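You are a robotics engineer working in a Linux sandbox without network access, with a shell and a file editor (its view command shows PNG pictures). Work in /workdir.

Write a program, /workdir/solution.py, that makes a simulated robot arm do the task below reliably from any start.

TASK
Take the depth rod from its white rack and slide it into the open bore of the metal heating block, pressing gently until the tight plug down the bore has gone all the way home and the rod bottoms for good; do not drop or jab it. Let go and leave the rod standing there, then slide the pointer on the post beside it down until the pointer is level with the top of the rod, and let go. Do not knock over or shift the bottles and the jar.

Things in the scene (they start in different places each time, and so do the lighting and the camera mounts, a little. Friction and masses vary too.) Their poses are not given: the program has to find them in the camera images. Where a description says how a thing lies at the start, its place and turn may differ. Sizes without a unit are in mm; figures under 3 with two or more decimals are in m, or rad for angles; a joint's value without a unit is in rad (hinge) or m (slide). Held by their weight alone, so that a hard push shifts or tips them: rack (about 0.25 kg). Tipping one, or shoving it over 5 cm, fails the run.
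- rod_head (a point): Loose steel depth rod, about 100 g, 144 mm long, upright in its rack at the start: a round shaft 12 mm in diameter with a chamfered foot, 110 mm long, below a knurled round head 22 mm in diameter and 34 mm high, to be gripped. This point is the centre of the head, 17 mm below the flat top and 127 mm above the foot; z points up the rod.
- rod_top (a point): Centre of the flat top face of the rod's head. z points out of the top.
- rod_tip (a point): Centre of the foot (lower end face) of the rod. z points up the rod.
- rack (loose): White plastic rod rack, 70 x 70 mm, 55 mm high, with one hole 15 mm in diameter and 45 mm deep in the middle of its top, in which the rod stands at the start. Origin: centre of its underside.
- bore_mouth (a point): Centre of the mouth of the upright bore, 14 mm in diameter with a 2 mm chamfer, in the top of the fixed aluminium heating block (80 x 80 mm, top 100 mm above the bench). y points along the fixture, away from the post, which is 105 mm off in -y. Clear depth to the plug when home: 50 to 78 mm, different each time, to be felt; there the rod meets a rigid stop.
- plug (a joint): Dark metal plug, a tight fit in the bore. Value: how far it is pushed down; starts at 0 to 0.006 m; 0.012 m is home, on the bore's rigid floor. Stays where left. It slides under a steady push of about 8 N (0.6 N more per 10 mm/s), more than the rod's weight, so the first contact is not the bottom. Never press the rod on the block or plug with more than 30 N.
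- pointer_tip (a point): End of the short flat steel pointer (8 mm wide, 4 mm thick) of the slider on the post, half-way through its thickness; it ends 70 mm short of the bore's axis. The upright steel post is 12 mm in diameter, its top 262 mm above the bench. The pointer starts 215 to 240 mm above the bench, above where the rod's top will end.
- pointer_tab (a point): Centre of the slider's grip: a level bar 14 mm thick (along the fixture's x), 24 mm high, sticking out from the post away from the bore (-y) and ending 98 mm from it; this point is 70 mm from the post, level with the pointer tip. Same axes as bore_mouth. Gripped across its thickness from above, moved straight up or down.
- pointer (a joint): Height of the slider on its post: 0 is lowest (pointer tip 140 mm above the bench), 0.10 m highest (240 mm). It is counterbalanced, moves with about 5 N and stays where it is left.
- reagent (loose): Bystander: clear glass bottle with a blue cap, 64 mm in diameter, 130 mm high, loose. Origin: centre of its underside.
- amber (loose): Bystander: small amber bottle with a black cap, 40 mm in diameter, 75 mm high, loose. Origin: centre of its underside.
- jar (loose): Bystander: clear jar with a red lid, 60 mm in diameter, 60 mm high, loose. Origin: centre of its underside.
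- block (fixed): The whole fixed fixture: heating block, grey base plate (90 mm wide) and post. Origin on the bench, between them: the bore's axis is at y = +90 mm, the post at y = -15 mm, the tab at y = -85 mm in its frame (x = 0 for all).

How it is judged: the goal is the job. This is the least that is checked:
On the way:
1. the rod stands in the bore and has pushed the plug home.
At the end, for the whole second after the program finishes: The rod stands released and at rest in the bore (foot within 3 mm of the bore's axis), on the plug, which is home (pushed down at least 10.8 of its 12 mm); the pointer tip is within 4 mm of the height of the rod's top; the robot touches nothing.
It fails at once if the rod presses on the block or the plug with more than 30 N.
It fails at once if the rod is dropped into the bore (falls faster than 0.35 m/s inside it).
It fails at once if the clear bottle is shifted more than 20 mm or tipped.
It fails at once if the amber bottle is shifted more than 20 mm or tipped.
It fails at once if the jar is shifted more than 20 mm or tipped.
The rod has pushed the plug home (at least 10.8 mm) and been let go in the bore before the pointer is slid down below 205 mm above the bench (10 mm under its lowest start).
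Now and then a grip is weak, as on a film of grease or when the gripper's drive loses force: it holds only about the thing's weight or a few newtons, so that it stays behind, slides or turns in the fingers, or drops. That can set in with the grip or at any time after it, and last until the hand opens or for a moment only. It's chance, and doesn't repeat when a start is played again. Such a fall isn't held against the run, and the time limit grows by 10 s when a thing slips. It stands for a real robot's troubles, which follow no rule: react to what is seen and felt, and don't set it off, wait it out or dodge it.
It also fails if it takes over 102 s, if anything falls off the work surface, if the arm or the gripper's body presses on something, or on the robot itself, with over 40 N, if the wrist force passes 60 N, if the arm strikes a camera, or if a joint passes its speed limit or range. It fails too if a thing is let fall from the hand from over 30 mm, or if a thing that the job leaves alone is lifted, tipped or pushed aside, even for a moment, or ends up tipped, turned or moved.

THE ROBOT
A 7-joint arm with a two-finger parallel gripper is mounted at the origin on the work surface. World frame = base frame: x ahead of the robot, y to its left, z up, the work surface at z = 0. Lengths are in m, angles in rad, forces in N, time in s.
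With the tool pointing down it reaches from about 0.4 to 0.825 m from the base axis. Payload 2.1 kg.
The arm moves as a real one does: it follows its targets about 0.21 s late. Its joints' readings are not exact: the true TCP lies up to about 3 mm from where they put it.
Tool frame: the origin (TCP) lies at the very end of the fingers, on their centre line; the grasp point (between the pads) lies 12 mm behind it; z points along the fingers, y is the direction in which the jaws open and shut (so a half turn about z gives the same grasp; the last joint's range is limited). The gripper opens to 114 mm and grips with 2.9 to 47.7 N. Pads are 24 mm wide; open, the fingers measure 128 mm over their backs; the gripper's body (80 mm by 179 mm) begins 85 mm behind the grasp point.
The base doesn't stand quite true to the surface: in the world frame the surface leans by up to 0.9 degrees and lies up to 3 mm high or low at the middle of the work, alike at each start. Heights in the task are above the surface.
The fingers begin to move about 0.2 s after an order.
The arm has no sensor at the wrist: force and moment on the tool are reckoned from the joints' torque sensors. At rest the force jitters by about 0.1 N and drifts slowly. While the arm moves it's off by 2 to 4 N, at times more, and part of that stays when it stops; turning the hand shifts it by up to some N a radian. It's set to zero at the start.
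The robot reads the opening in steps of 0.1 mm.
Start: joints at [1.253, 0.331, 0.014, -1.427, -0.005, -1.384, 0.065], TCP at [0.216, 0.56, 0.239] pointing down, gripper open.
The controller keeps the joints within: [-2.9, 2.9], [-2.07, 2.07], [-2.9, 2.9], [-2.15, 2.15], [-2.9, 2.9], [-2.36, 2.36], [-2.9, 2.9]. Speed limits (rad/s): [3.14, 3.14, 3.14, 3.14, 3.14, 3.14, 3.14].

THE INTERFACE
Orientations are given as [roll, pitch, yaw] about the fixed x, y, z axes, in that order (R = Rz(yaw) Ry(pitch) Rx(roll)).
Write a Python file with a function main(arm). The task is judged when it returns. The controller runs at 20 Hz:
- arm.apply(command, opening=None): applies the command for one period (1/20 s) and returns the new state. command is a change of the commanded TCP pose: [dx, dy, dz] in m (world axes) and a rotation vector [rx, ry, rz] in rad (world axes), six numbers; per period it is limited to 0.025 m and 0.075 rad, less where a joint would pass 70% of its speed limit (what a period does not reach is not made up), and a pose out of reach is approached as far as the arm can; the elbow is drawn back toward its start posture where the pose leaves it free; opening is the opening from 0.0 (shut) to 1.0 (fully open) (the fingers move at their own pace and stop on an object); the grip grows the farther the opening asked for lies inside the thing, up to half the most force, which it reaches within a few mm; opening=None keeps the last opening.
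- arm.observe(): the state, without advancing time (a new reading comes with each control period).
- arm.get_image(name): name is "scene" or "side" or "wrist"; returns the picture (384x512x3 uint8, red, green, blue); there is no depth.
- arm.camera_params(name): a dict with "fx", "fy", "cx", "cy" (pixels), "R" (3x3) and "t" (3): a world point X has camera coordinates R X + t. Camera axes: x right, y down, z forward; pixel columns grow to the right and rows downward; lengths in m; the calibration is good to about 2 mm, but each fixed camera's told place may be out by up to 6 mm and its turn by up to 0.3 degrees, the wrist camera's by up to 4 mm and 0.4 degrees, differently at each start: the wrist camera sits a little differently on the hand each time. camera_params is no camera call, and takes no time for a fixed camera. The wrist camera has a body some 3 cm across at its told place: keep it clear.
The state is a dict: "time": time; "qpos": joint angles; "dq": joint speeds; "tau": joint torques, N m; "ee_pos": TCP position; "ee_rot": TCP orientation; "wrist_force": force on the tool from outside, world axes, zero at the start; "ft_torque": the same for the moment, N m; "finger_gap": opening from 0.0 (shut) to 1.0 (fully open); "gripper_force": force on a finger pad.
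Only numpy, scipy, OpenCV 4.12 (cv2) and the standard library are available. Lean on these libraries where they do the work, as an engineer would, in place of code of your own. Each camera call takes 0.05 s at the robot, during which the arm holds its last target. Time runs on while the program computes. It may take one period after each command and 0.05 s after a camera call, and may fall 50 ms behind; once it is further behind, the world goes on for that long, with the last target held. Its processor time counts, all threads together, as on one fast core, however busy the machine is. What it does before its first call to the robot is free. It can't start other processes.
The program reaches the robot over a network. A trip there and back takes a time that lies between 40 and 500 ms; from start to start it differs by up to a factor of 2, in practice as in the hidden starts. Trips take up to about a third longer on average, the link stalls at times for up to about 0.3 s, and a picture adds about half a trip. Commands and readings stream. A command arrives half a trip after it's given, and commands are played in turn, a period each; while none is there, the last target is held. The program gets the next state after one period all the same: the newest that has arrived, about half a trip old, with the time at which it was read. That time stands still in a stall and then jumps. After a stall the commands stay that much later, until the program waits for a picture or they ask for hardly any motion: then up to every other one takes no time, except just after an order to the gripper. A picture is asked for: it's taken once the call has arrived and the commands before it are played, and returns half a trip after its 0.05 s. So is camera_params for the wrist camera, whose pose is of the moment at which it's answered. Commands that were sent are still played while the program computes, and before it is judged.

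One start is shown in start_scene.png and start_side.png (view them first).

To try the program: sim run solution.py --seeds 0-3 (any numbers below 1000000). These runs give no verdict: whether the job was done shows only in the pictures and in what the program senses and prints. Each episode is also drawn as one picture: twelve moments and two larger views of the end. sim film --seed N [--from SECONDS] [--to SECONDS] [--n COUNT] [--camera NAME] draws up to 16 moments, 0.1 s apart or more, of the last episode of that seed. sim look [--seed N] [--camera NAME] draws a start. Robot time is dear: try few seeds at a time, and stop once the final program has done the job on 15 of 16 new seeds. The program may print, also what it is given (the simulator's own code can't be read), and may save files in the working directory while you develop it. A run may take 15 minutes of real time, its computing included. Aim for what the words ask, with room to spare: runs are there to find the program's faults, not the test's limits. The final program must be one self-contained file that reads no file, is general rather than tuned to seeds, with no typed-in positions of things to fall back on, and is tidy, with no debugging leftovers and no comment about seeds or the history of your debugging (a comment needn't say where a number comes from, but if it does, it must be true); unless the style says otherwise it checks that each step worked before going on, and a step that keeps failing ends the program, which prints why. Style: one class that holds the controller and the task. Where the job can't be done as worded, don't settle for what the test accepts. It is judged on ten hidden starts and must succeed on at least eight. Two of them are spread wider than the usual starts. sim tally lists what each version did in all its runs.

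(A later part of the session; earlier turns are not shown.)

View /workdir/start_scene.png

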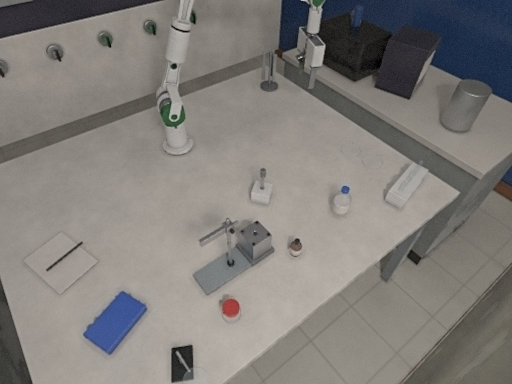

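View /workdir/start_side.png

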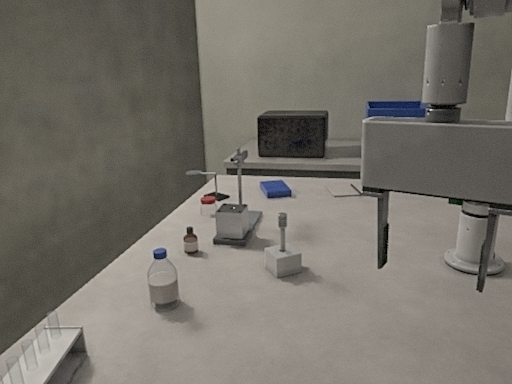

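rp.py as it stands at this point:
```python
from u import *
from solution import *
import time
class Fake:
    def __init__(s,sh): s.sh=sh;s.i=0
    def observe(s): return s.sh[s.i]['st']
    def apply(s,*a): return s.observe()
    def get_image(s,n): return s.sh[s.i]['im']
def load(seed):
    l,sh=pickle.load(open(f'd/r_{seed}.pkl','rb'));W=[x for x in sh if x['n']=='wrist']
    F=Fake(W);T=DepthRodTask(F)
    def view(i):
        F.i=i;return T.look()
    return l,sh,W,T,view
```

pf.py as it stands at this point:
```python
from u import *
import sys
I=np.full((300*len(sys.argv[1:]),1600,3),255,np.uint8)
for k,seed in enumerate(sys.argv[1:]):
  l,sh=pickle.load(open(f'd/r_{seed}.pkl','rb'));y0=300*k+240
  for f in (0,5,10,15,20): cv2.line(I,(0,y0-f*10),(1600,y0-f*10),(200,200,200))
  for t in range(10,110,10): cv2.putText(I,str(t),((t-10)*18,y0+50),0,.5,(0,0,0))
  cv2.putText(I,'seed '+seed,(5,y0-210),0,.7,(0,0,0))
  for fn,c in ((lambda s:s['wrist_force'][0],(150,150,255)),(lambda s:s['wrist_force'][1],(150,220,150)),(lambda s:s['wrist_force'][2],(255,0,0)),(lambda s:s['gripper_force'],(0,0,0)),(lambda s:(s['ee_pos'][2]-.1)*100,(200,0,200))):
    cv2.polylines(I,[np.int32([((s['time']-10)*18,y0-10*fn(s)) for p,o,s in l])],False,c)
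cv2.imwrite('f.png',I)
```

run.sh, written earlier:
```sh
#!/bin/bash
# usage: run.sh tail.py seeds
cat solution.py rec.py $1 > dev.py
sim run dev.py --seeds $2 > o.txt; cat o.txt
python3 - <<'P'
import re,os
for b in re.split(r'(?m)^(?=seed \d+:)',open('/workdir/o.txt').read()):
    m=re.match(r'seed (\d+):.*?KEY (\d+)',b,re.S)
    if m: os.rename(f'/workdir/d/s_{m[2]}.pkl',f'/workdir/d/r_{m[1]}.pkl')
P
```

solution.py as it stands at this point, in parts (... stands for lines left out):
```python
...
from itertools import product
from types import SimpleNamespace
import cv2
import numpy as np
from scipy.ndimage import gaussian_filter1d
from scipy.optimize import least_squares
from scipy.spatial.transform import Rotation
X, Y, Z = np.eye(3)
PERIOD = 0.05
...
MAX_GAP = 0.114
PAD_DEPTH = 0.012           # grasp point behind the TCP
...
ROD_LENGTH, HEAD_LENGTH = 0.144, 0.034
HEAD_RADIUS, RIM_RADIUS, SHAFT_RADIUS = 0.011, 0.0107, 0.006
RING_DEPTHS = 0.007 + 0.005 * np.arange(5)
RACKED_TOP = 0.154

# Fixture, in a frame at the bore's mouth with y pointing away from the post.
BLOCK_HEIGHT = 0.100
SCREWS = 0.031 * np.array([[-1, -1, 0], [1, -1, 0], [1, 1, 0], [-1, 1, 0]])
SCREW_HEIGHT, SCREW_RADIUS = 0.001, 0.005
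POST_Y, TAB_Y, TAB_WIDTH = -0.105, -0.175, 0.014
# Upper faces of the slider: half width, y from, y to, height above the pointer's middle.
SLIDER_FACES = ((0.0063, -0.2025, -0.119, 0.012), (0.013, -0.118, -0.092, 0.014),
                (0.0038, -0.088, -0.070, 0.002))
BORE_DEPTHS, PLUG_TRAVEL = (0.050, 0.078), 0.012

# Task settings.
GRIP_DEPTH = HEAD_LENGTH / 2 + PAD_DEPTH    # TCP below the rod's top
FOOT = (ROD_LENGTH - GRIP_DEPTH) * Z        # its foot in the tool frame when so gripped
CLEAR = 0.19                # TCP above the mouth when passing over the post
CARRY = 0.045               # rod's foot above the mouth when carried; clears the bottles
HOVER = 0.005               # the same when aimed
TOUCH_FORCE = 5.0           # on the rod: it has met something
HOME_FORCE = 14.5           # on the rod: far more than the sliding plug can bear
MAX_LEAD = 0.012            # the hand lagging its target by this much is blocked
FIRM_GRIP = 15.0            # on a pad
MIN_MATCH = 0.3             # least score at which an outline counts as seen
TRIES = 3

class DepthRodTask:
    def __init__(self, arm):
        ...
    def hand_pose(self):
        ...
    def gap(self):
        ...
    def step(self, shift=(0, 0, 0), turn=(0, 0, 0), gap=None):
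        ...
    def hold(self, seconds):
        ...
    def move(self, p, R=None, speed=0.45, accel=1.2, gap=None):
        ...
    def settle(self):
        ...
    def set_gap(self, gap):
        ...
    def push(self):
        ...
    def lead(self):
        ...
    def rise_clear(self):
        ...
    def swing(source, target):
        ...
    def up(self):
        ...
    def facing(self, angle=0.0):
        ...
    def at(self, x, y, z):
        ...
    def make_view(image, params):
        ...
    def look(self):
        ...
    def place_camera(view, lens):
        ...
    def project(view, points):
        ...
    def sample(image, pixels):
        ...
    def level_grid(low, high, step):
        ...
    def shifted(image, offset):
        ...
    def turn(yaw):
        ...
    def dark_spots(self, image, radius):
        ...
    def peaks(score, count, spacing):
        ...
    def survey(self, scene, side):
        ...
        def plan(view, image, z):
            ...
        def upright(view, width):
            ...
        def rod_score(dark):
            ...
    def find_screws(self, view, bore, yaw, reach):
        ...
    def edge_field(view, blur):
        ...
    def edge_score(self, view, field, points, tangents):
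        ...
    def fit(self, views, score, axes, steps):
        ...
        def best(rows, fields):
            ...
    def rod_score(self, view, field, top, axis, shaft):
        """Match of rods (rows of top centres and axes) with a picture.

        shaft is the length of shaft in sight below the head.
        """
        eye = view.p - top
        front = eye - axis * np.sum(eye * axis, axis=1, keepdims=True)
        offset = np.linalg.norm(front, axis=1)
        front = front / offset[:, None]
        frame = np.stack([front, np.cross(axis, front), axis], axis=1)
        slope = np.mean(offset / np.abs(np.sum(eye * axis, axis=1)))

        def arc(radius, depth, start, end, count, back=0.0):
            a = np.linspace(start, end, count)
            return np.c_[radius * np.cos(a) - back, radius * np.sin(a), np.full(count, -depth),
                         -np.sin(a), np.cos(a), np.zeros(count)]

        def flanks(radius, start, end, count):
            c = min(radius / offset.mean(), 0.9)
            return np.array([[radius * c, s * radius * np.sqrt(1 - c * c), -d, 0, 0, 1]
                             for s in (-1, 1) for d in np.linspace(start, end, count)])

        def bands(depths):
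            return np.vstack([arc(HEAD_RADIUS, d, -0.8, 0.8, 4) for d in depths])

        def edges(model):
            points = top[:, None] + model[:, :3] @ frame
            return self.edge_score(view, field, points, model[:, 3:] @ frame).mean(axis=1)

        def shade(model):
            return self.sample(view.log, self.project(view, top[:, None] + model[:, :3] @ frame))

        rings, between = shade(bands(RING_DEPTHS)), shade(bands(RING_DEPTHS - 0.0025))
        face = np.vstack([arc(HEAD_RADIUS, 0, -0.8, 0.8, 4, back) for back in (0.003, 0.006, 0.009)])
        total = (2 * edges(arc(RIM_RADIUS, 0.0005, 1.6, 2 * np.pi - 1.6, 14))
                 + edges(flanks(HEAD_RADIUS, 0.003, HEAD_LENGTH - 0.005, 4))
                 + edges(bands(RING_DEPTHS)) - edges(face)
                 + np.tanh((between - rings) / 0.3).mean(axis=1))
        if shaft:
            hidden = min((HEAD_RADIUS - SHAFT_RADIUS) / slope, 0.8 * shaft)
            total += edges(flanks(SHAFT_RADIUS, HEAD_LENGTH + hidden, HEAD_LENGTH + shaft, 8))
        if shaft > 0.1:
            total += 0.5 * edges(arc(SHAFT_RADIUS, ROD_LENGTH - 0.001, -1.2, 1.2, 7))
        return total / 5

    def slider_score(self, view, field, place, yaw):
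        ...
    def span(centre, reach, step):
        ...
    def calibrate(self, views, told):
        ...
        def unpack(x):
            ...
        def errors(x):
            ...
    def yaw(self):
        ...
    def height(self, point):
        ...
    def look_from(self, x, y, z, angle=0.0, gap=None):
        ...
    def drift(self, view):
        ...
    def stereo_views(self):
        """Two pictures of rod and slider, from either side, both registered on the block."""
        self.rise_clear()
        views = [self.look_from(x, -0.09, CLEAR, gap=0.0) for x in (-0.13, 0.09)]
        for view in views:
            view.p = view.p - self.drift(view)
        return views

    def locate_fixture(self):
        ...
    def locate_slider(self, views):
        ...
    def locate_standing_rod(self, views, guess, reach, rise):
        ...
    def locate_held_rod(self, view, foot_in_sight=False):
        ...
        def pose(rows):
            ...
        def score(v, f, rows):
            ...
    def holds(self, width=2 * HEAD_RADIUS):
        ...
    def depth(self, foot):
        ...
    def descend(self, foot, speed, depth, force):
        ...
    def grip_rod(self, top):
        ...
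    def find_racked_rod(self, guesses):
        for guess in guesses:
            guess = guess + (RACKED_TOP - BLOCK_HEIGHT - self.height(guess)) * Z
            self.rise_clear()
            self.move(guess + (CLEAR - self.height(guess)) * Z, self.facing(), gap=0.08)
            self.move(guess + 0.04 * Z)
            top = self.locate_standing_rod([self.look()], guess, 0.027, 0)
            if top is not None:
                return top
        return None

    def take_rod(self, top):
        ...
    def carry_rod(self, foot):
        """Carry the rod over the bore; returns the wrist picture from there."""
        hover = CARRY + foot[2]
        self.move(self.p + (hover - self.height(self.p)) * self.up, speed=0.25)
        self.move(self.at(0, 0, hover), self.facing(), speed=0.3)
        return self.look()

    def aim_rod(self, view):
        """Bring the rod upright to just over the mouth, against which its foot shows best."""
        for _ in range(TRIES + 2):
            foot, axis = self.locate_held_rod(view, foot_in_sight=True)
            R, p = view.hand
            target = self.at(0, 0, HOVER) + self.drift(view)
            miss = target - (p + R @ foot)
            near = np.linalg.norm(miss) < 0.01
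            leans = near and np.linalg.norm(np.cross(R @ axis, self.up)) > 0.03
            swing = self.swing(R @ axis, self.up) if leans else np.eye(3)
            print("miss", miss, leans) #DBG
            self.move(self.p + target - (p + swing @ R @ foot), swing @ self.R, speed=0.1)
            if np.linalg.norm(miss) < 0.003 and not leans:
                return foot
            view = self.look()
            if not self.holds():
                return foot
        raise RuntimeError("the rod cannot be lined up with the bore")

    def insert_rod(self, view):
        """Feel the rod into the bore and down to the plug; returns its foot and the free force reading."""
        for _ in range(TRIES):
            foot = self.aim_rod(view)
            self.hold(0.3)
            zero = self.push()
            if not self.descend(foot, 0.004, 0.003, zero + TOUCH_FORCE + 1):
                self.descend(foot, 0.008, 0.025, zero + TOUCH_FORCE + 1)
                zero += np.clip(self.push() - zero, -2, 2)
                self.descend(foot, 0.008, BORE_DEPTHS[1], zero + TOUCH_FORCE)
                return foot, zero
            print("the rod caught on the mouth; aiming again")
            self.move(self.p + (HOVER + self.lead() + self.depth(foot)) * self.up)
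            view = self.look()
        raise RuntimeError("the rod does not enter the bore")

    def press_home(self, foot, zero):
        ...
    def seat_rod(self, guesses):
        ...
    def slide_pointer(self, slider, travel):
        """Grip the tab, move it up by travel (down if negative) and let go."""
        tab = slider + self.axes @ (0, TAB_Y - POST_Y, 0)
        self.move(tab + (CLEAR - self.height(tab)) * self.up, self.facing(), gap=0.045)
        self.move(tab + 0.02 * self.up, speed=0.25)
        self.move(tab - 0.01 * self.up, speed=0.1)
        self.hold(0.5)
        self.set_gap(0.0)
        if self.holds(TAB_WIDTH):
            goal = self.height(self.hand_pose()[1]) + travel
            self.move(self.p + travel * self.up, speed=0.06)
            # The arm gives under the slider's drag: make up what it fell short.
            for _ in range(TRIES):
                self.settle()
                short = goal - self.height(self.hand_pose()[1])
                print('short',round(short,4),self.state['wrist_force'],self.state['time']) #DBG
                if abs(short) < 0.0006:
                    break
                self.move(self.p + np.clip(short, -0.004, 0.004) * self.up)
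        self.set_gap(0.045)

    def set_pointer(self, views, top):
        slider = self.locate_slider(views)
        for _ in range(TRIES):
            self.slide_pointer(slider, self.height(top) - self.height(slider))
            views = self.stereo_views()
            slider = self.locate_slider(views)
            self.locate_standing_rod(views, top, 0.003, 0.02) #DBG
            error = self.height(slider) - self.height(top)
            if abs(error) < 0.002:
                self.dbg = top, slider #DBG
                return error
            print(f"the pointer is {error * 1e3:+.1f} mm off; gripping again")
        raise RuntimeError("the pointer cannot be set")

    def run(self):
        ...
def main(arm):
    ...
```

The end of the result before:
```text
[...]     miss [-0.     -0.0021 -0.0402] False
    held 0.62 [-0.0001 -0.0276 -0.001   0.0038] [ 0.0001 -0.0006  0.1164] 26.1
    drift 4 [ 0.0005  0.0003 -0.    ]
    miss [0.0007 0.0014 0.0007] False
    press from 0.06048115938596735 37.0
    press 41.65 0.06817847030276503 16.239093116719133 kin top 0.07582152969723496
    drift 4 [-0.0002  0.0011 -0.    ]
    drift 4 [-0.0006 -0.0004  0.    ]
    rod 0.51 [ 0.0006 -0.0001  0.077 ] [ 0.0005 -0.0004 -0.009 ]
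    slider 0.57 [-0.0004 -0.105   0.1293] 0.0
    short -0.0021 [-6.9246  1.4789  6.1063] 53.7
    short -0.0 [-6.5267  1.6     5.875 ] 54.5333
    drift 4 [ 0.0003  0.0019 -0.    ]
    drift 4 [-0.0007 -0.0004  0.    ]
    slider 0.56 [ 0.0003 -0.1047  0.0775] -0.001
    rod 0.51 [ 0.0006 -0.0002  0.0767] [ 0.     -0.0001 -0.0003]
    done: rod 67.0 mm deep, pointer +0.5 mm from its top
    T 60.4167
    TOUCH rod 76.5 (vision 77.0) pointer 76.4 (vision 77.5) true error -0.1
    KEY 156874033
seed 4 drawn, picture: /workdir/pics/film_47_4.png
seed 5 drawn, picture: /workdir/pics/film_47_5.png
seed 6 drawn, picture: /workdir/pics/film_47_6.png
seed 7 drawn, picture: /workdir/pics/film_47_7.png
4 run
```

```bash
cd /workdir; python3 -c "
from rp import *
I=np.full((1000,2000,3),255,np.uint8)
for k,(seed,t0) in enumerate(((4,62.3),(5,67.3),(6,62.7),(7,60.4))):
  l,sh,W,T,view=load(seed);T.bore,T.axes=W[-1]['bore'],W[-1]['axes']
  seg=[];cur=[]
  for a,b in zip(l[:-1],l[1:]):
    if b[2]['time']>t0 and abs(T.height(a[0])-T.height(b[0])-.0001)<1e-6: cur.append(b)
    elif len(cur)>5: seg.append(cur);cur=[]
  for s in seg:
    print(seed,' '.join('%.1f:%.1f/%.1f'%(T.height(x[2]['ee_pos'])*1e3,x[2]['wrist_force'][2],x[2]['gripper_force']) for x in s[::-1][::3][::-1]))
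"; python3 pf.py 4 5 6 7
```

View /workdir/f.png

```text
4 82.9:0.6/0.0 82.9:0.7/0.0 82.7:0.4/0.0 82.6:0.5/0.0 82.4:0.8/0.0 82.3:0.8/0.0 82.0:0.7/0.0 81.6:0.6/0.0 81.2:0.8/0.0 80.9:0.8/0.0 80.7:1.3/0.3 80.7:1.9/0.6 80.7:2.9/1.1
4 86.3:1.4/0.0 86.3:1.4/0.0 86.2:1.0/0.0 86.0:0.7/0.0 85.8:0.6/0.0 85.7:0.7/0.0 85.1:1.0/0.0 84.8:0.9/0.0 84.5:1.3/0.0 84.2:1.6/0.0 83.9:1.7/0.0 83.6:1.8/0.0 83.3:1.9/0.0 83.0:1.9/0.0 82.7:2.3/0.0 82.4:2.2/0.0 82.1:2.4/0.1 82.1:3.1/0.4 82.0:3.9/0.8
5 95.2:0.8/0.0 95.0:0.9/0.0 94.9:0.8/0.0 94.8:0.8/0.0 94.6:0.7/0.0 94.4:0.4/0.0 94.2:0.3/0.0 94.0:0.1/0.0 93.8:-0.1/0.0 93.7:0.2/0.0 93.1:0.2/0.0 92.8:0.1/0.0 92.4:0.3/0.0 92.1:0.5/0.0 91.8:0.5/0.0 91.5:0.5/0.0 91.2:0.5/0.0 90.8:0.5/0.0 90.6:0.4/0.0 90.3:0.4/0.0 90.0:0.3/0.0 89.6:0.3/0.0 89.4:0.7/0.2 89.4:1.3/0.5 89.3:2.2/1.1 89.3:3.9/1.8
5 97.4:-0.2/0.0 97.3:-0.4/0.0 97.2:-0.4/0.0 97.0:-0.6/0.0 96.8:-0.3/0.0 96.6:-0.3/0.0 96.3:0.0/0.0 96.1:-0.1/0.0 95.9:0.0/0.0 95.6:-0.2/0.0 95.2:-0.4/0.0 94.9:-0.3/0.0 94.5:-0.1/0.0 94.2:0.0/0.0 94.0:0.3/0.0 93.6:0.4/0.0 93.3:0.4/0.0 93.0:0.8/0.0 92.7:1.0/0.0 92.5:1.1/0.0 92.3:1.7/0.3 92.2:2.7/0.7
6 81.7:0.9/0.0 81.5:0.9/0.0 81.3:0.6/0.0 81.2:0.7/0.0 81.0:0.8/0.0 80.7:0.6/0.0 80.5:0.6/0.0 80.3:0.8/0.0 80.1:0.6/0.0 79.9:0.6/0.0 79.7:0.6/0.0 79.5:0.7/0.0 79.3:0.4/0.0 79.1:0.8/0.0 78.9:0.9/0.0 78.7:0.9/0.0 78.5:1.3/0.0 77.9:0.9/0.0 77.6:0.7/0.0 77.1:1.2/0.3 77.1:1.9/0.6 77.1:3.2/1.2
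6 82.9:0.4/0.0 82.8:0.4/0.0 82.7:0.3/0.0 82.5:0.5/0.0 82.3:0.4/0.0 82.0:0.6/0.0 81.8:0.7/0.0 81.6:0.6/0.0 81.3:0.8/0.0 81.1:0.7/0.0 80.8:0.9/0.0 80.6:0.7/0.0 80.3:0.8/0.0 80.1:0.8/0.0 79.9:0.7/0.0 79.5:1.0/0.0 79.0:0.8/0.0 78.6:0.5/0.0 78.3:0.4/0.0 78.0:0.4/0.0 77.7:0.2/0.0 77.4:0.5/0.0 77.1:0.2/0.0 76.8:0.1/0.0 76.5:-0.1/0.0 76.2:0.1/0.0 75.9:-0.2/0.0 75.6:-0.2/0.0 75.3:-0.1/0.0 75.2:0.5/0.3 75.1:1.5/0.8 75.0:2.8/1.4
7 82.0:2.2/0.0 81.9:2.2/0.0 81.9:2.3/0.0 81.8:2.2/0.0 81.6:2.1/0.0 81.3:2.1/0.0 81.0:2.1/0.0 80.7:2.0/0.0 80.4:1.9/0.0 80.1:1.8/0.0 79.8:2.0/0.0 79.5:2.0/0.0 79.2:1.8/0.0 78.9:1.8/0.0 78.6:1.8/0.0 78.3:1.6/0.0 78.0:1.6/0.0 77.7:1.4/0.0 77.4:1.4/0.0 77.1:1.3/0.0 76.8:1.3/0.0 76.6:1.6/0.3 76.6:2.3/0.6 76.5:3.3/1.1 76.5:4.6/1.8
7 84.6:0.0/0.0 84.5:-0.1/0.0 84.4:0.0/0.0 84.3:0.2/0.0 84.0:0.3/0.0 83.8:0.2/0.0 83.4:0.1/0.0 83.1:0.4/0.0 82.8:0.4/0.0 82.5:0.4/0.0 82.2:0.6/0.0 81.9:0.6/0.0 81.6:0.5/0.0 81.3:0.5/0.0 81.0:0.5/0.0 80.7:0.5/0.0 80.4:0.4/0.0 80.1:0.4/0.0 79.8:0.3/0.0 79.5:0.4/0.0 79.2:0.2/0.0 78.9:-0.2/0.0 78.6:0.0/0.0 78.5:0.7/0.3 78.4:1.5/0.7 78.4:2.6/1.3
```

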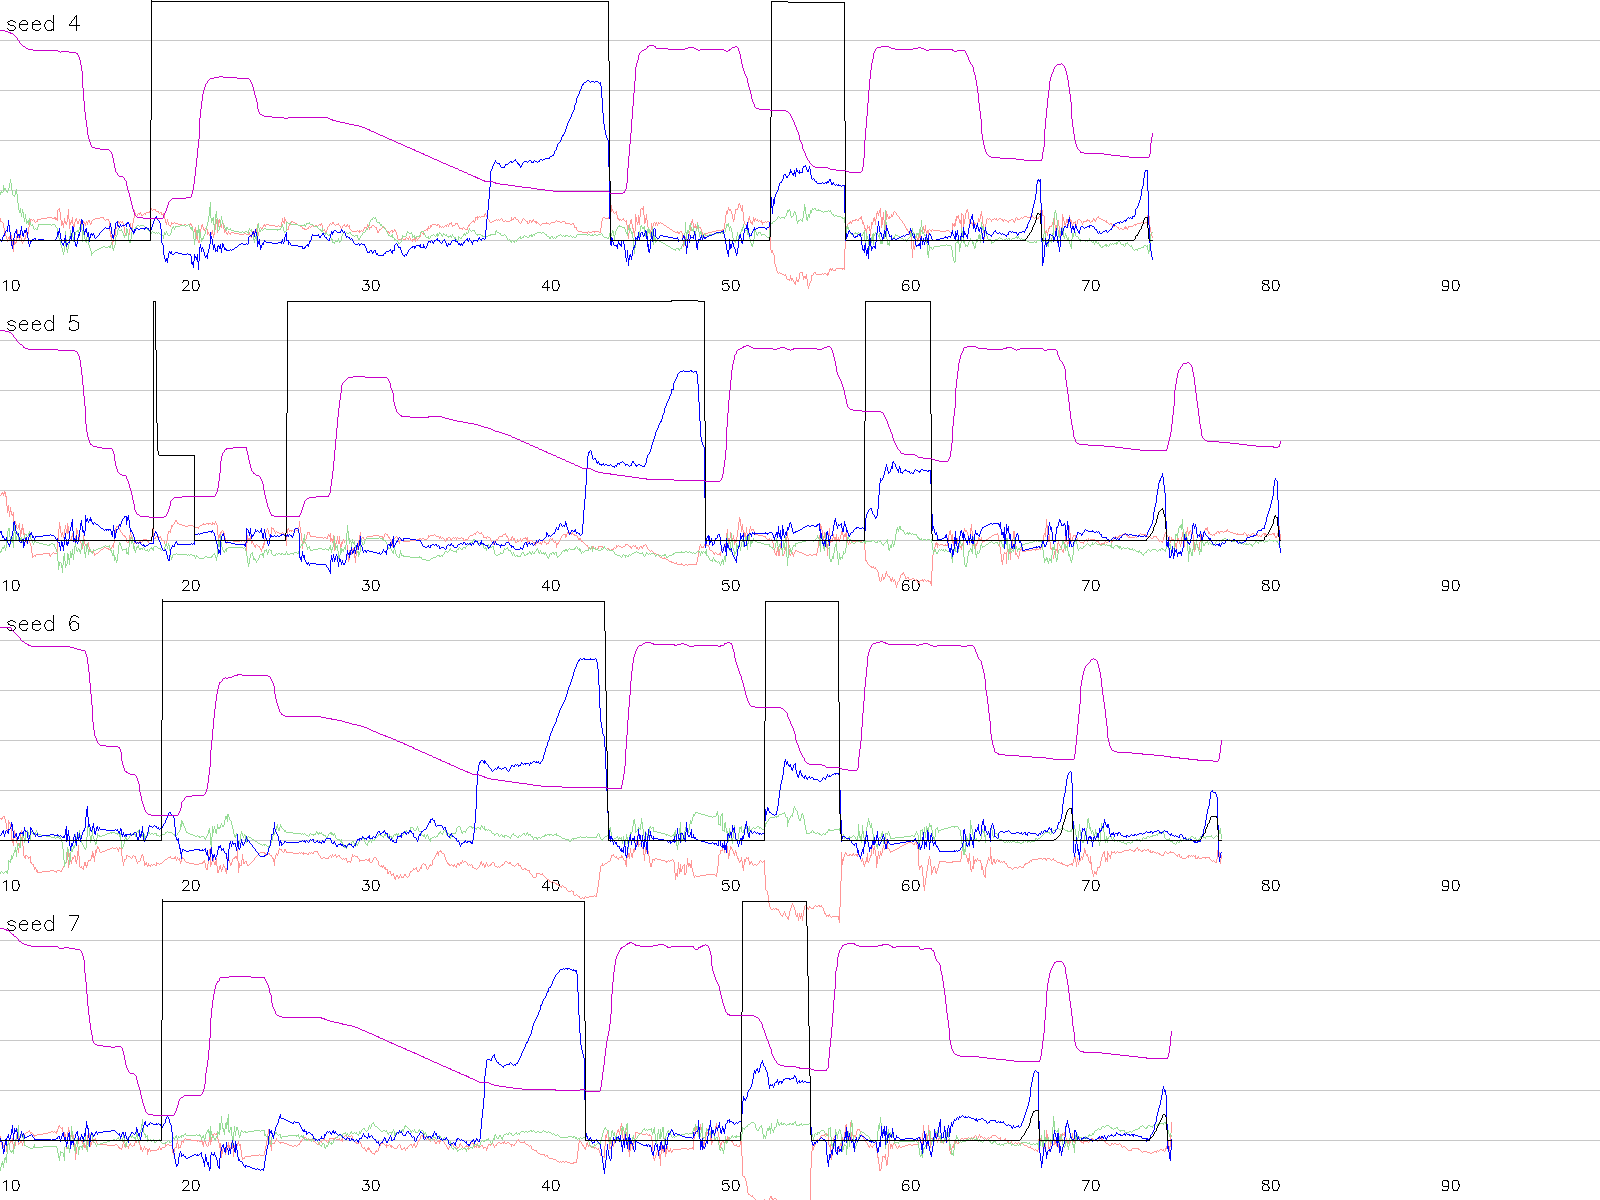

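```bash
cd /workdir; cat > t7.py <<'E'
from rp import *
import sys
out=[]
for seed in map(int,sys.argv[1:]):
  l,sh,W,T,view=load(seed)
  for i,w in enumerate(W):
    if abs(w['st']['finger_gap']*114-21.5)>2 or w['st']['gripper_force']<1: continue
    T.bore,T.axes,T.lens=w['bore'],w['axes'],w['lens'];v=view(i)
    full=T.height(v.hand[1])>.1
    if not full: continue
    print(seed,i,end=' ');foot,axis=T.locate_held_rod(v,full);top=foot+.144*axis
    R,p=v.hand;a=np.linspace(0,6.28,20);e1=np.cross(Y,axis);e2=np.cross(axis,e1)
    C=lambda r,d:top-axis*d+r*(np.outer(np.cos(a),e1)+np.outer(np.sin(a),e2))
    P=T.project(v,np.r_[C(.0107,0),C(.006,.143)]@R.T+p)
    I=cv2.convertScaleAbs(w['im'][...,::-1],alpha=1.4)
    I=cv2.resize(I[150:310,180:255],None,fx=4,fy=4,interpolation=cv2.INTER_CUBIC)
    for q in (P-[180,150]+.5)*4-.5: cv2.circle(I,tuple(int(round(x)) for x in q),1,(0,0,255),-1)
    cv2.putText(I,str(seed),(5,30),0,1,(0,255,255),2);out.append(I)
out+=[0*out[0]]*(-len(out)%6)
cv2.imwrite('m.png',np.vstack([np.hstack(out[i:i+6]) for i in range(0,len(out),6)]))
E
python3 t7.py 4 5 6 7
```

View /workdir/m.png

```text
4 7 held 0.52 [ 0.0001 -0.025  -0.008  -0.01  ] [0.0012 0.0015 0.119 ] 23.3
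4 8 held 0.54 [ 0.0001 -0.0257 -0.04   -0.015 ] [0.0058 0.0023 0.1181] 25.2
4 9 held 0.51 [-0.0001 -0.0251 -0.017  -0.015 ] [0.0024 0.0021 0.1188] 26.6
5 9 held 0.6 [-0.0001 -0.0257 -0.003   0.0031] [ 0.0004 -0.0005  0.1182] 30.9
5 10 held 0.63 [-0.0001 -0.0256 -0.004   0.0025] [ 0.0006 -0.0005  0.1184] 32.9
6 7 held 0.71 [ 0.001  -0.0287 -0.      0.005 ] [0.     0.0003 0.1152] 24.3
6 8 held 0.74 [ 0.0008 -0.0284 -0.003  -0.0031] [0.0004 0.0013 0.1156] 26.4
7 8 held 0.59 [ 0.0001 -0.0281 -0.007   0.0038] [ 0.001  -0.0004  0.1159] 24.1
7 9 held 0.62 [-0.0001 -0.0276 -0.001   0.0038] [ 0.0001 -0.0006  0.1164] 26.1
```

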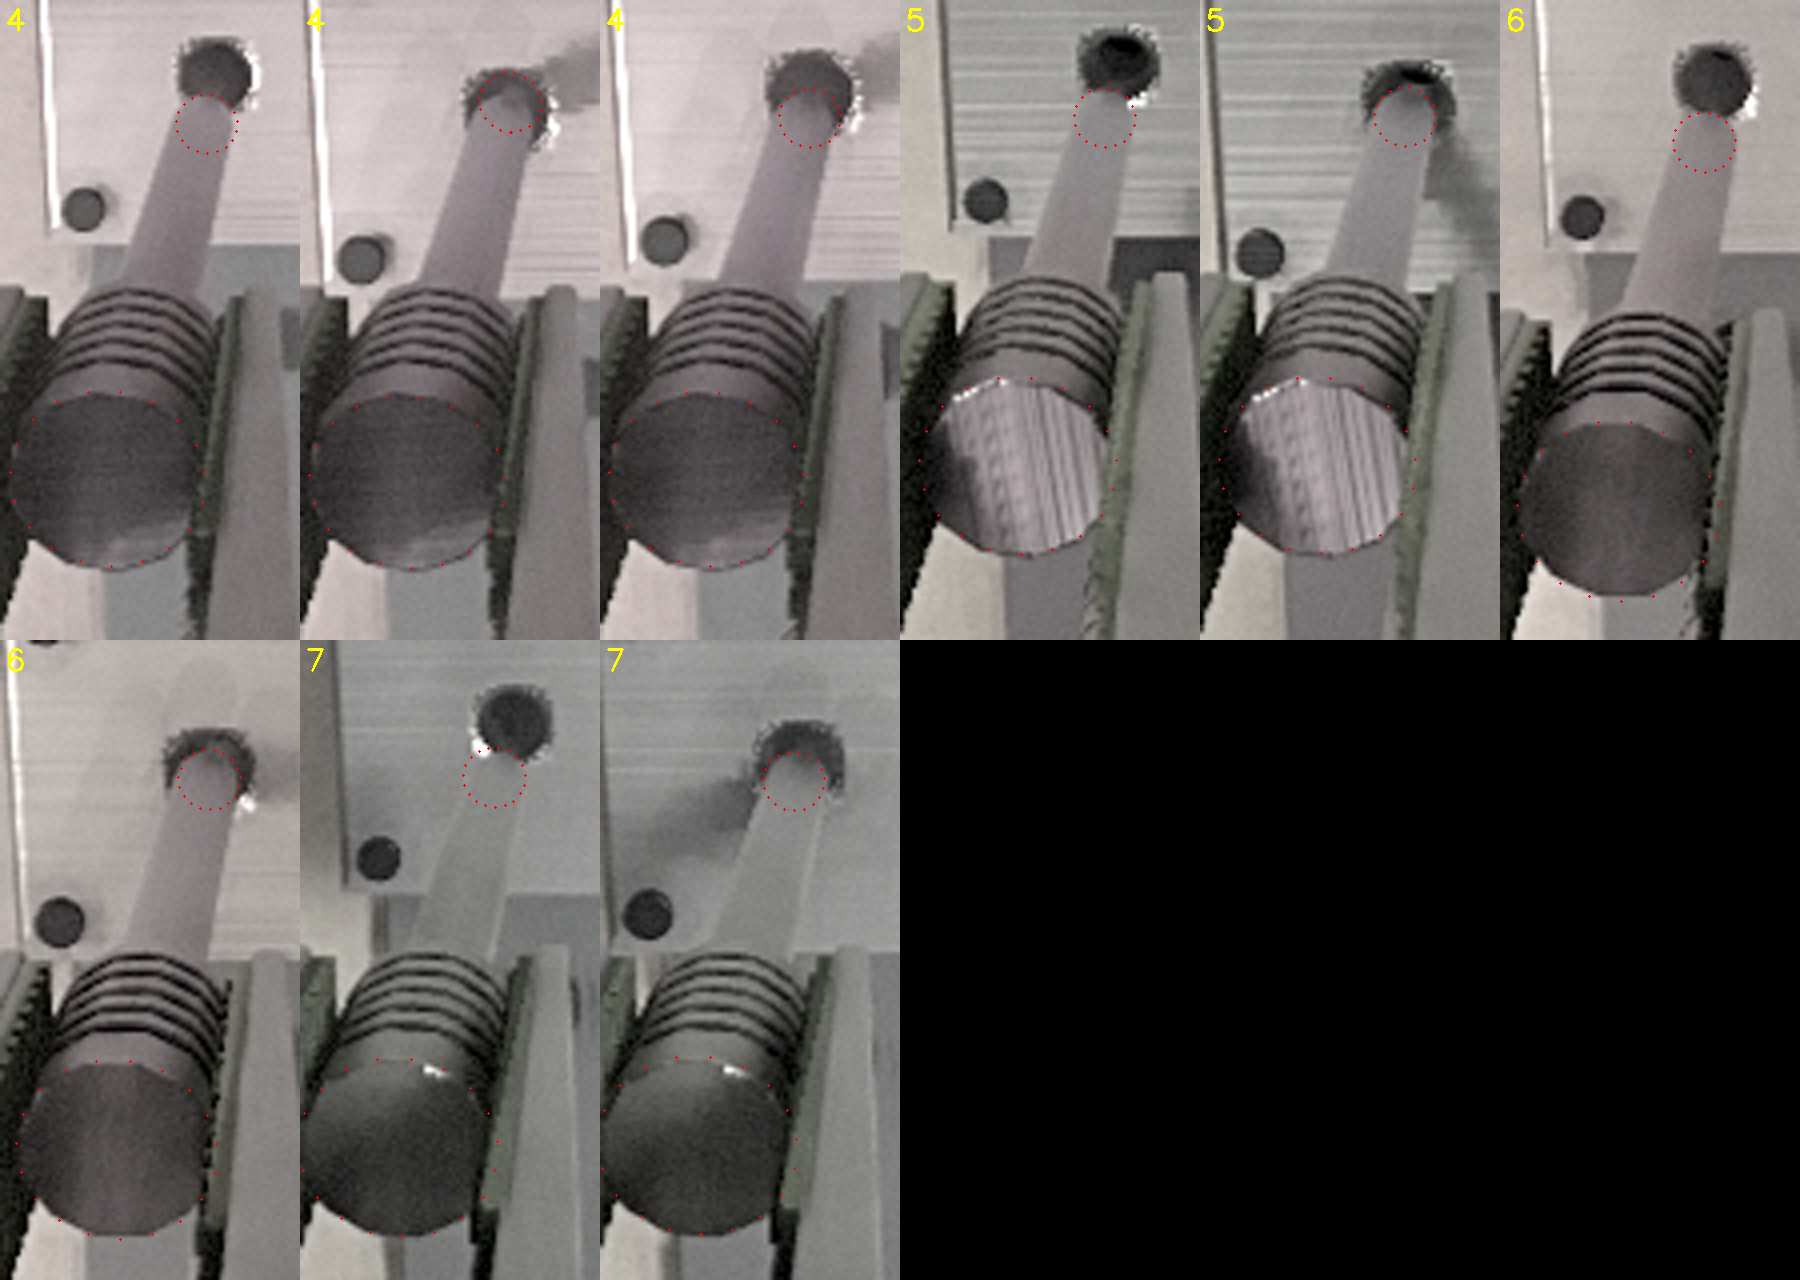

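```bash
cd /workdir; python3 - <<'E'
s=open('solution.py').read()
def rep(a,b):
    global s
    assert s.count(a)==1,a
    s=s.replace(a,b)
rep('''            total += 0.5 * edges(arc(SHAFT_RADIUS, ROD_LENGTH - 0.001, -1.2, 1.2, 7))
''','''            foot, inner, outer = (arc(SHAFT_RADIUS + d, ROD_LENGTH - 0.001, -1.2, 1.2, 7)
                                  for d in (0, -0.001, 0.001))
            bright = np.tanh(np.maximum(shade(inner) - shade(outer), 0) / 0.4)
            total += 0.4 * edges(foot) + 0.6 * bright.mean(axis=1)
''')
a=s.index("    def aim_rod(");b=s.index("    def insert_rod(")
s=s[:a]+'''    def aim_rod(self, view):
        """Line the rod up with the bore by eye and lower it to just over the mouth; returns its foot."""
        for _ in range(TRIES + 2):
            foot, axis = self.locate_held_rod(view, foot_in_sight=True)
            R, p = view.hand
            miss = self.at(0, 0, AIM) + self.drift(view) - (p + R @ foot)
            near = np.linalg.norm(miss) < 0.01
            leans = near and np.linalg.norm(np.cross(R @ axis, self.up)) > 0.03
            print("miss", miss, leans) #DBG
            if np.linalg.norm(miss) < 0.0035 and not leans:
                self.move(self.p + miss - (AIM - HOVER) * self.up, speed=0.05)
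                return foot
            swing = self.swing(R @ axis, self.up) if leans else np.eye(3)
            self.move(self.p + miss + R @ foot - swing @ R @ foot, swing @ self.R, speed=0.1)
            view = self.look()
            if not self.holds():
                return foot
        raise RuntimeError("the rod cannot be lined up with the bore")

'''+s[b:]
rep("self.move(self.p + (HOVER + self.lead()","self.move(self.p + (AIM + self.lead()")
rep('''            foot = self.aim_rod(view)
            self.hold(0.3)''','''            foot = self.aim_rod(view)
            self.hold(0.6)''')
rep('''HOVER = 0.005               # the same when aimed
''','''AIM = 0.022                 # the same when aimed: the camera sees it bright against the bore
HOVER = 0.004               # the same when it starts to feel its way in
''')
a=s.index("    def set_pointer(");b=s.index("    def run(")
s=s[:a]+'''    def feel(self, point):
        """Touch an upper face near point with the shut fingers; returns its height before and after."""
        over = max(self.height(self.p), self.height(point) + 0.02)
        self.move(self.p + (over - self.height(self.p)) * self.up, gap=0.0)
        self.move(point + (over - self.height(point)) * self.up, self.facing())
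        self.move(point + 0.006 * self.up, speed=0.25)
        self.hold(0.2)
        time, zero = None, self.push()
        while self.state["gripper_force"] < 0.2 and self.push() < zero + 2 * TOUCH_FORCE:
            if self.height(self.p) < self.height(point) - 0.02:
                raise RuntimeError("nothing is felt where the camera saw it")
            fresh, time = self.state["time"] != time, self.state["time"]
            self.step(-0.003 * PERIOD * fresh * self.up)
        first = self.height(self.hand_pose()[1])
        self.hold(0.7)
        print("feel", self.height(point), first, self.height(self.hand_pose()[1]), self.push()-zero, self.state["time"]) #DBG
        return first, self.height(self.hand_pose()[1])

    def set_pointer(self, views, top):
        """Slide the pointer level with the rod's top; returns the error that remains.

        The difference in height is felt, which is more exact than seeing it; the cameras
        then check that the slider has really gone that far.
        """
        slider = self.locate_slider(views)
        level, _ = self.feel(top)
        blade = slider + self.axes @ (0, POINTER_Y - POST_Y, POINTER_TOP)
        before, after = np.array(self.feel(blade)) - POINTER_TOP
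        goal = self.height(slider) + level - before
        error = after - level
        for _ in range(TRIES):
            self.slide_pointer(slider, -error)
            slider = self.locate_slider(self.stereo_views())
            error = self.height(slider) - goal
            if abs(error) < 0.0022:
                self.dbg = top, slider #DBG
                return error
            print(f"the pointer is {error * 1e3:+.1f} mm off; gripping again")
        raise RuntimeError("the pointer cannot be set")

'''+s[b:]
rep('''        self.move(tab + (CLEAR - self.height(tab))''','''        self.rise_clear()
        self.move(tab + (CLEAR - self.height(tab))''')
rep("# Upper faces","POINTER_Y, POINTER_TOP = -0.072, 0.002      # where the pointer is felt; its top above its middle\n# Upper faces")
open('solution.py','w').write(s)
E
python3 t7.py 2 3 4 5 6 7; ./run.sh tail2.py 8-11
```

```text
2 7 held 0.65 [ 0.0008 -0.0274  0.005   0.0056] [-0.0007  0.      0.1166] 27.2
2 8 held 0.73 [ 0.0008 -0.0274  0.006   0.0006] [-0.0009  0.0007  0.1166] 29.3
3 8 held 0.44 [-0.0001 -0.0279  0.009  -0.0044] [-0.0013  0.0005  0.1161] 33.0
3 9 held 0.46 [-0.0003 -0.028   0.004  -0.0062] [-0.0006  0.0006  0.116 ] 33.6
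3 10 held 0.5 [-0.0002 -0.0282  0.009  -0.0044] [-0.0013  0.0004  0.1157] 35.6
4 7 held 0.56 [ 0.0001 -0.025  -0.009  -0.0081] [0.0013 0.0013 0.119 ] 23.3
4 8 held 0.57 [ 0.0001 -0.0252 -0.015  -0.0094] [0.0022 0.0015 0.1187] 25.2
4 9 held 0.56 [ 0.0001 -0.025  -0.012  -0.0087] [0.0017 0.0013 0.119 ] 26.6
5 9 held 0.66 [-0.0002 -0.0257 -0.007  -0.0006] [ 0.001  -0.0001  0.1182] 30.9
5 10 held 0.72 [-0.0003 -0.0257 -0.006  -0.0006] [ 0.0009 -0.0002  0.1182] 32.9
6 7 held 0.75 [ 0.001  -0.0287 -0.      0.005 ] [0.     0.0003 0.1152] 24.3
6 8 held 0.81 [ 0.0008 -0.0282 -0.     -0.0019] [0.     0.0011 0.1157] 26.4
7 8 held 0.64 [ 0.0001 -0.0281 -0.007   0.0037] [ 0.001  -0.0004  0.1159] 24.1
7 9 held 0.69 [-0.0001 -0.0275 -0.      0.0019] [ 0.     -0.0003  0.1165] 26.1
seed 8: ran (90.47 s, 1.37 s of it while the program computed)
  peaks (forces smoothed over 0.04 s; joint_speed as a share of its limit): {'wrist_N': 17.24, 'joint_speed': 0.43}
  printed:
    slider 0.59 [ 0.0004 -0.1044  0.1248] 0.002
    fixture [0.4912 0.0372 0.1021] 0.20483341543646877 [-0.0015  0.0154  0.9999] [0.0005 0.0005 0.0008] 12.925
    rod 0.48 [0.0065 0.1617 0.054 ] [-0.0094  0.0016  0.    ]
    held 0.69 [-0.0015 -0.0257 -0.006  -0.0169] [0.0009 0.0009 0.1182] 21.0
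    held 0.72 [-0.0015 -0.0255 -0.006  -0.015 ] [0.0009 0.0007 0.1185] 24.1
    drift 4 [ 0.0003  0.0006 -0.    ]
    miss [-0.0009 -0.0007 -0.0226] False
    held 0.76 [-0.0015 -0.0255 -0.007  -0.015 ] [0.001  0.0007 0.1185] 25.9
    drift 4 [-0.0002  0.0002 -0.    ]
    miss [ 0.0002 -0.0006  0.0003] False
    press from 0.0679980025313768 38.3083
    press 43.45 0.07887623702979973 17.71298035584673 kin top 0.06512376297020026
    drift 4 [-0.0009  0.0009 -0.    ]
    drift 4 [-0.0004 -0.0001  0.    ]
    rod 0.57 [-0.0001  0.0003  0.0683] [-0.0001  0.     -0.0178]
    slider 0.64 [-0.0003 -0.106   0.1237] 0.006
    feel 0.06825232366904614 0.06853364110430543 0.0683970411836626 7.334830438762678 55.3417
    feel 0.12573840595974312 0.12502639194807696 0.12405022039345265 5.979757699233129 60.6
    short -0.005 [ 3.3863 -0.346   6.4083] 66.85
    short -0.0011 [ 2.498  -1.0078  5.2982] 67.7
    short 0.0001 [ 2.266  -0.6856  5.395 ] 68.55
    drift 4 [-0.0011  0.0011 -0.    ]
    drift 4 [-0.0006 -0.     -0.    ]
    slider 0.64 [-0.0003 -0.1051  0.069 ] 0.001
    done: rod 75.7 mm deep, pointer -0.3 mm from its top
    T 74.6583
    TOUCH rod 68.4 (vision 68.3) pointer 68.1 (vision 69.0) true error -0.3
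    KEY 160041436
seed 9: ran (86.62 s, 1.34 s of it while the program computed)
  peaks (forces smoothed over 0.04 s; joint_speed as a share of its limit): {'wrist_N': 18.35, 'joint_speed': 0.43}
  printed:
    slider 0.59 [-0.0001 -0.1046  0.1283] -0.005
    fixture [0.4885 0.0736 0.102 ] 0.19865451165612527 [0.0007 0.0072 1.    ] [-0.0008 -0.0015  0.0007] 12.0917
    rod 0.49 [0.1433 0.1196 0.054 ] [-0.0046  0.0035  0.    ]
    held 0.51 [ 0.0005 -0.0281  0.007  -0.005 ] [-0.001   0.0012  0.1159] 19.7
    held 0.58 [ 0.0007 -0.0286 -0.004  -0.0025] [0.0006 0.001  0.1154] 23.3
    drift 4 [ 0.0003  0.0002 -0.    ]
    miss [-0.0007  0.     -0.0235] False
    held 0.59 [ 0.0007 -0.0281  0.009   0.0012] [-0.0013  0.0005  0.1159] 25.0
    drift 4 [ 0.0005  0.0004 -0.    ]
    miss [0.0004 0.0008 0.0005] False
    press from 0.04526465861376456 34.3833
    press 39.275 0.05440663694659334 17.220018078654377 kin top 0.08959336305340665
    drift 4 [-0.0007  0.0013 -0.    ]
    drift 4 [-0.0001 -0.0003  0.    ]
    rod 0.49 [ 0.0008 -0.0001  0.09  ] [0.0007 0.0001 0.004 ]
    slider 0.58 [ 0.0006 -0.1043  0.129 ] -0.002
    feel 0.09000132854814274 0.08869346146348792 0.08852205984589172 6.5619301014007645 51.3167
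    feel 0.13100747014498584 0.12941178600225414 0.12852470733544819 5.4040464269981605 56.7167
    short -0.0052 [-5.2046  1.4585  4.4197] 62.7167
    short -0.0008 [-5.6203  1.2381  5.3282] 63.5667
    short -0.0 [-5.9261  0.8949  5.1232] 64.4083
    drift 4 [-0.0008 -0.0002  0.    ]
    drift 4 [-0.0003 -0.0005  0.    ]
    slider 0.54 [-0.0001 -0.1047  0.09  ] 0.002
    done: rod 54.0 mm deep, pointer -0.3 mm from its top
    T 70.4333
    TOUCH rod 88.6 (vision 90.0) pointer 88.5 (vision 90.0) true error -0.1
    KEY 157663407
seed 10: ran (89.08 s, 1.4 s of it while the program computed)
  peaks (forces smoothed over 0.04 s; joint_speed as a share of its limit): {'wrist_N': 17.77, 'joint_speed': 0.41}
  printed:
    slider 0.61 [-0.0003 -0.1037  0.1308] -0.003
    fixture [ 0.5653 -0.076   0.101 ] -0.23815297220115428 [0.0005 0.0149 0.9999] [0.0011 0.0023 0.0004] 14.125
    rod 0.73 [-0.1563  0.171   0.0539] [-0.0103 -0.0041  0.    ]
    held 0.54 [-0.0008 -0.0235 -0.003  -0.0138] [0.0004 0.0012 0.1205] 22.5
    held 0.62 [-0.0001 -0.0241 -0.014   0.0013] [ 0.002  -0.0002  0.1199] 26.3
    drift 4 [ 0.0012 -0.0005  0.    ]
    miss [-0.0005 -0.0028 -0.0239] False
    held 0.65 [-0.0003 -0.0242 -0.013  -0.0044] [0.0019 0.0004 0.1197] 28.2
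    drift 4 [ 0.0008  0.     -0.    ]
    miss [0.0006 0.0008 0.001 ] False
    press from 0.06482728447845411 40.5417
    press 45.9 0.07642085158988628 17.19284188307517 kin top 0.06757914841011371
    drift 4 [-0.0001  0.0016 -0.    ]
    drift 4 [-0.0003 -0.0005  0.    ]
    rod 0.49 [-0.0006  0.0007  0.0713] [-0.0004  0.0006 -0.0148]
    slider 0.55 [ 0.0003 -0.1053  0.1295] 0.002
    feel 0.07126075787540107 0.07504383608384577 0.07488616711572423 6.2404789605128554 57.225
    feel 0.1314994660840128 0.13286853691187547 0.1317164454568182 4.54576810075277 61.925
    short -0.0037 [-6.0236  1.7489  6.1015] 68.225
    short -0.0002 [-5.6232  2.5568  6.2687] 69.0833
    drift 4 [-0.0001  0.0027 -0.    ]
    drift 4 [-0.0005 -0.0005  0.    ]
    slider 0.56 [ 0.0001 -0.1045  0.074 ] 0.002
    done: rod 72.7 mm deep, pointer +0.3 mm from its top
    T 75.5833
    TOUCH rod 74.9 (vision 71.3) pointer 74.5 (vision 74.0) true error -0.4
    KEY 157479714
seed 11: ran (89.66 s, 1.4 s of it while the program computed)
  peaks (forces smoothed over 0.04 s; joint_speed as a share of its limit): {'wrist_N': 16.17, 'joint_speed': 0.4}
  printed:
    slider 0.63 [-0.0003 -0.1036  0.1375] 0.003
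    fixture [ 0.5917 -0.0863  0.1017] -0.3240640468288703 [0.0054 0.0221 0.9997] [ 0.0017 -0.0015  0.0006] 13.0
    rod 0.36 [-0.143   0.3373  0.0542] [0.0059 0.006  0.    ]
    held 0.36 [ 0.0009 -0.038   0.01    0.005 ] [-0.0014  0.0002  0.106 ] 21.5
    held 0.47 [ 0.0011 -0.0379  0.002   0.0119] [-0.0003 -0.0006  0.1061] 25.9
    drift 4 [ 0.0008 -0.0004  0.    ]
    miss [ 0.0001 -0.0008 -0.023 ] False
    held 0.54 [ 0.0006 -0.0376  0.011   0.0019] [-0.0016  0.0004  0.1064] 27.5
    drift 4 [ 0.0004 -0.0001 -0.    ]
    miss [0.0004 0.0019 0.0008] False
    press from 0.05957348102486804 38.875
    press 43.4667 0.0678980491681622 16.696215226125545 kin top 0.0761019508318378
    drift 4 [ 0.      0.0013 -0.    ]
    drift 4 [-0.0001 -0.0006  0.    ]
    rod 0.52 [ 0.0003 -0.0012  0.0735] [-0.0001 -0.0015 -0.0125]
    slider 0.63 [-0.0004 -0.1066  0.135 ] -0.005
    feel 0.07346934850983002 0.07207799386313699 0.07188055666116683 4.964972606885464 56.0333
    feel 0.13697659738540074 0.13823807062470822 0.13737815592225971 5.662354278132018 60.65
    short -0.0041 [-3.0785  1.1494  7.2904] 67.25
    short -0.0001 [-1.9901  1.0263  7.3699] 68.0917
    drift 4 [ 0.0013  0.0042 -0.0001]
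    drift 4 [-0.0002 -0.0005  0.    ]
    slider 0.64 [-0.0002 -0.1053  0.071 ] 0.002
    done: rod 70.5 mm deep, pointer +0.2 mm from its top
    T 74.0833
    TOUCH rod 72.0 (vision 73.5) pointer 71.9 (vision 71.0) true error -0.1
    KEY 158096235
seed 8 drawn, picture: /workdir/pics/film_51_8.png
seed 9 drawn, picture: /workdir/pics/film_51_9.png
seed 10 drawn, picture: /workdir/pics/film_51_10.png
seed 11 drawn, picture: /workdir/pics/film_51_11.png
4 run
```

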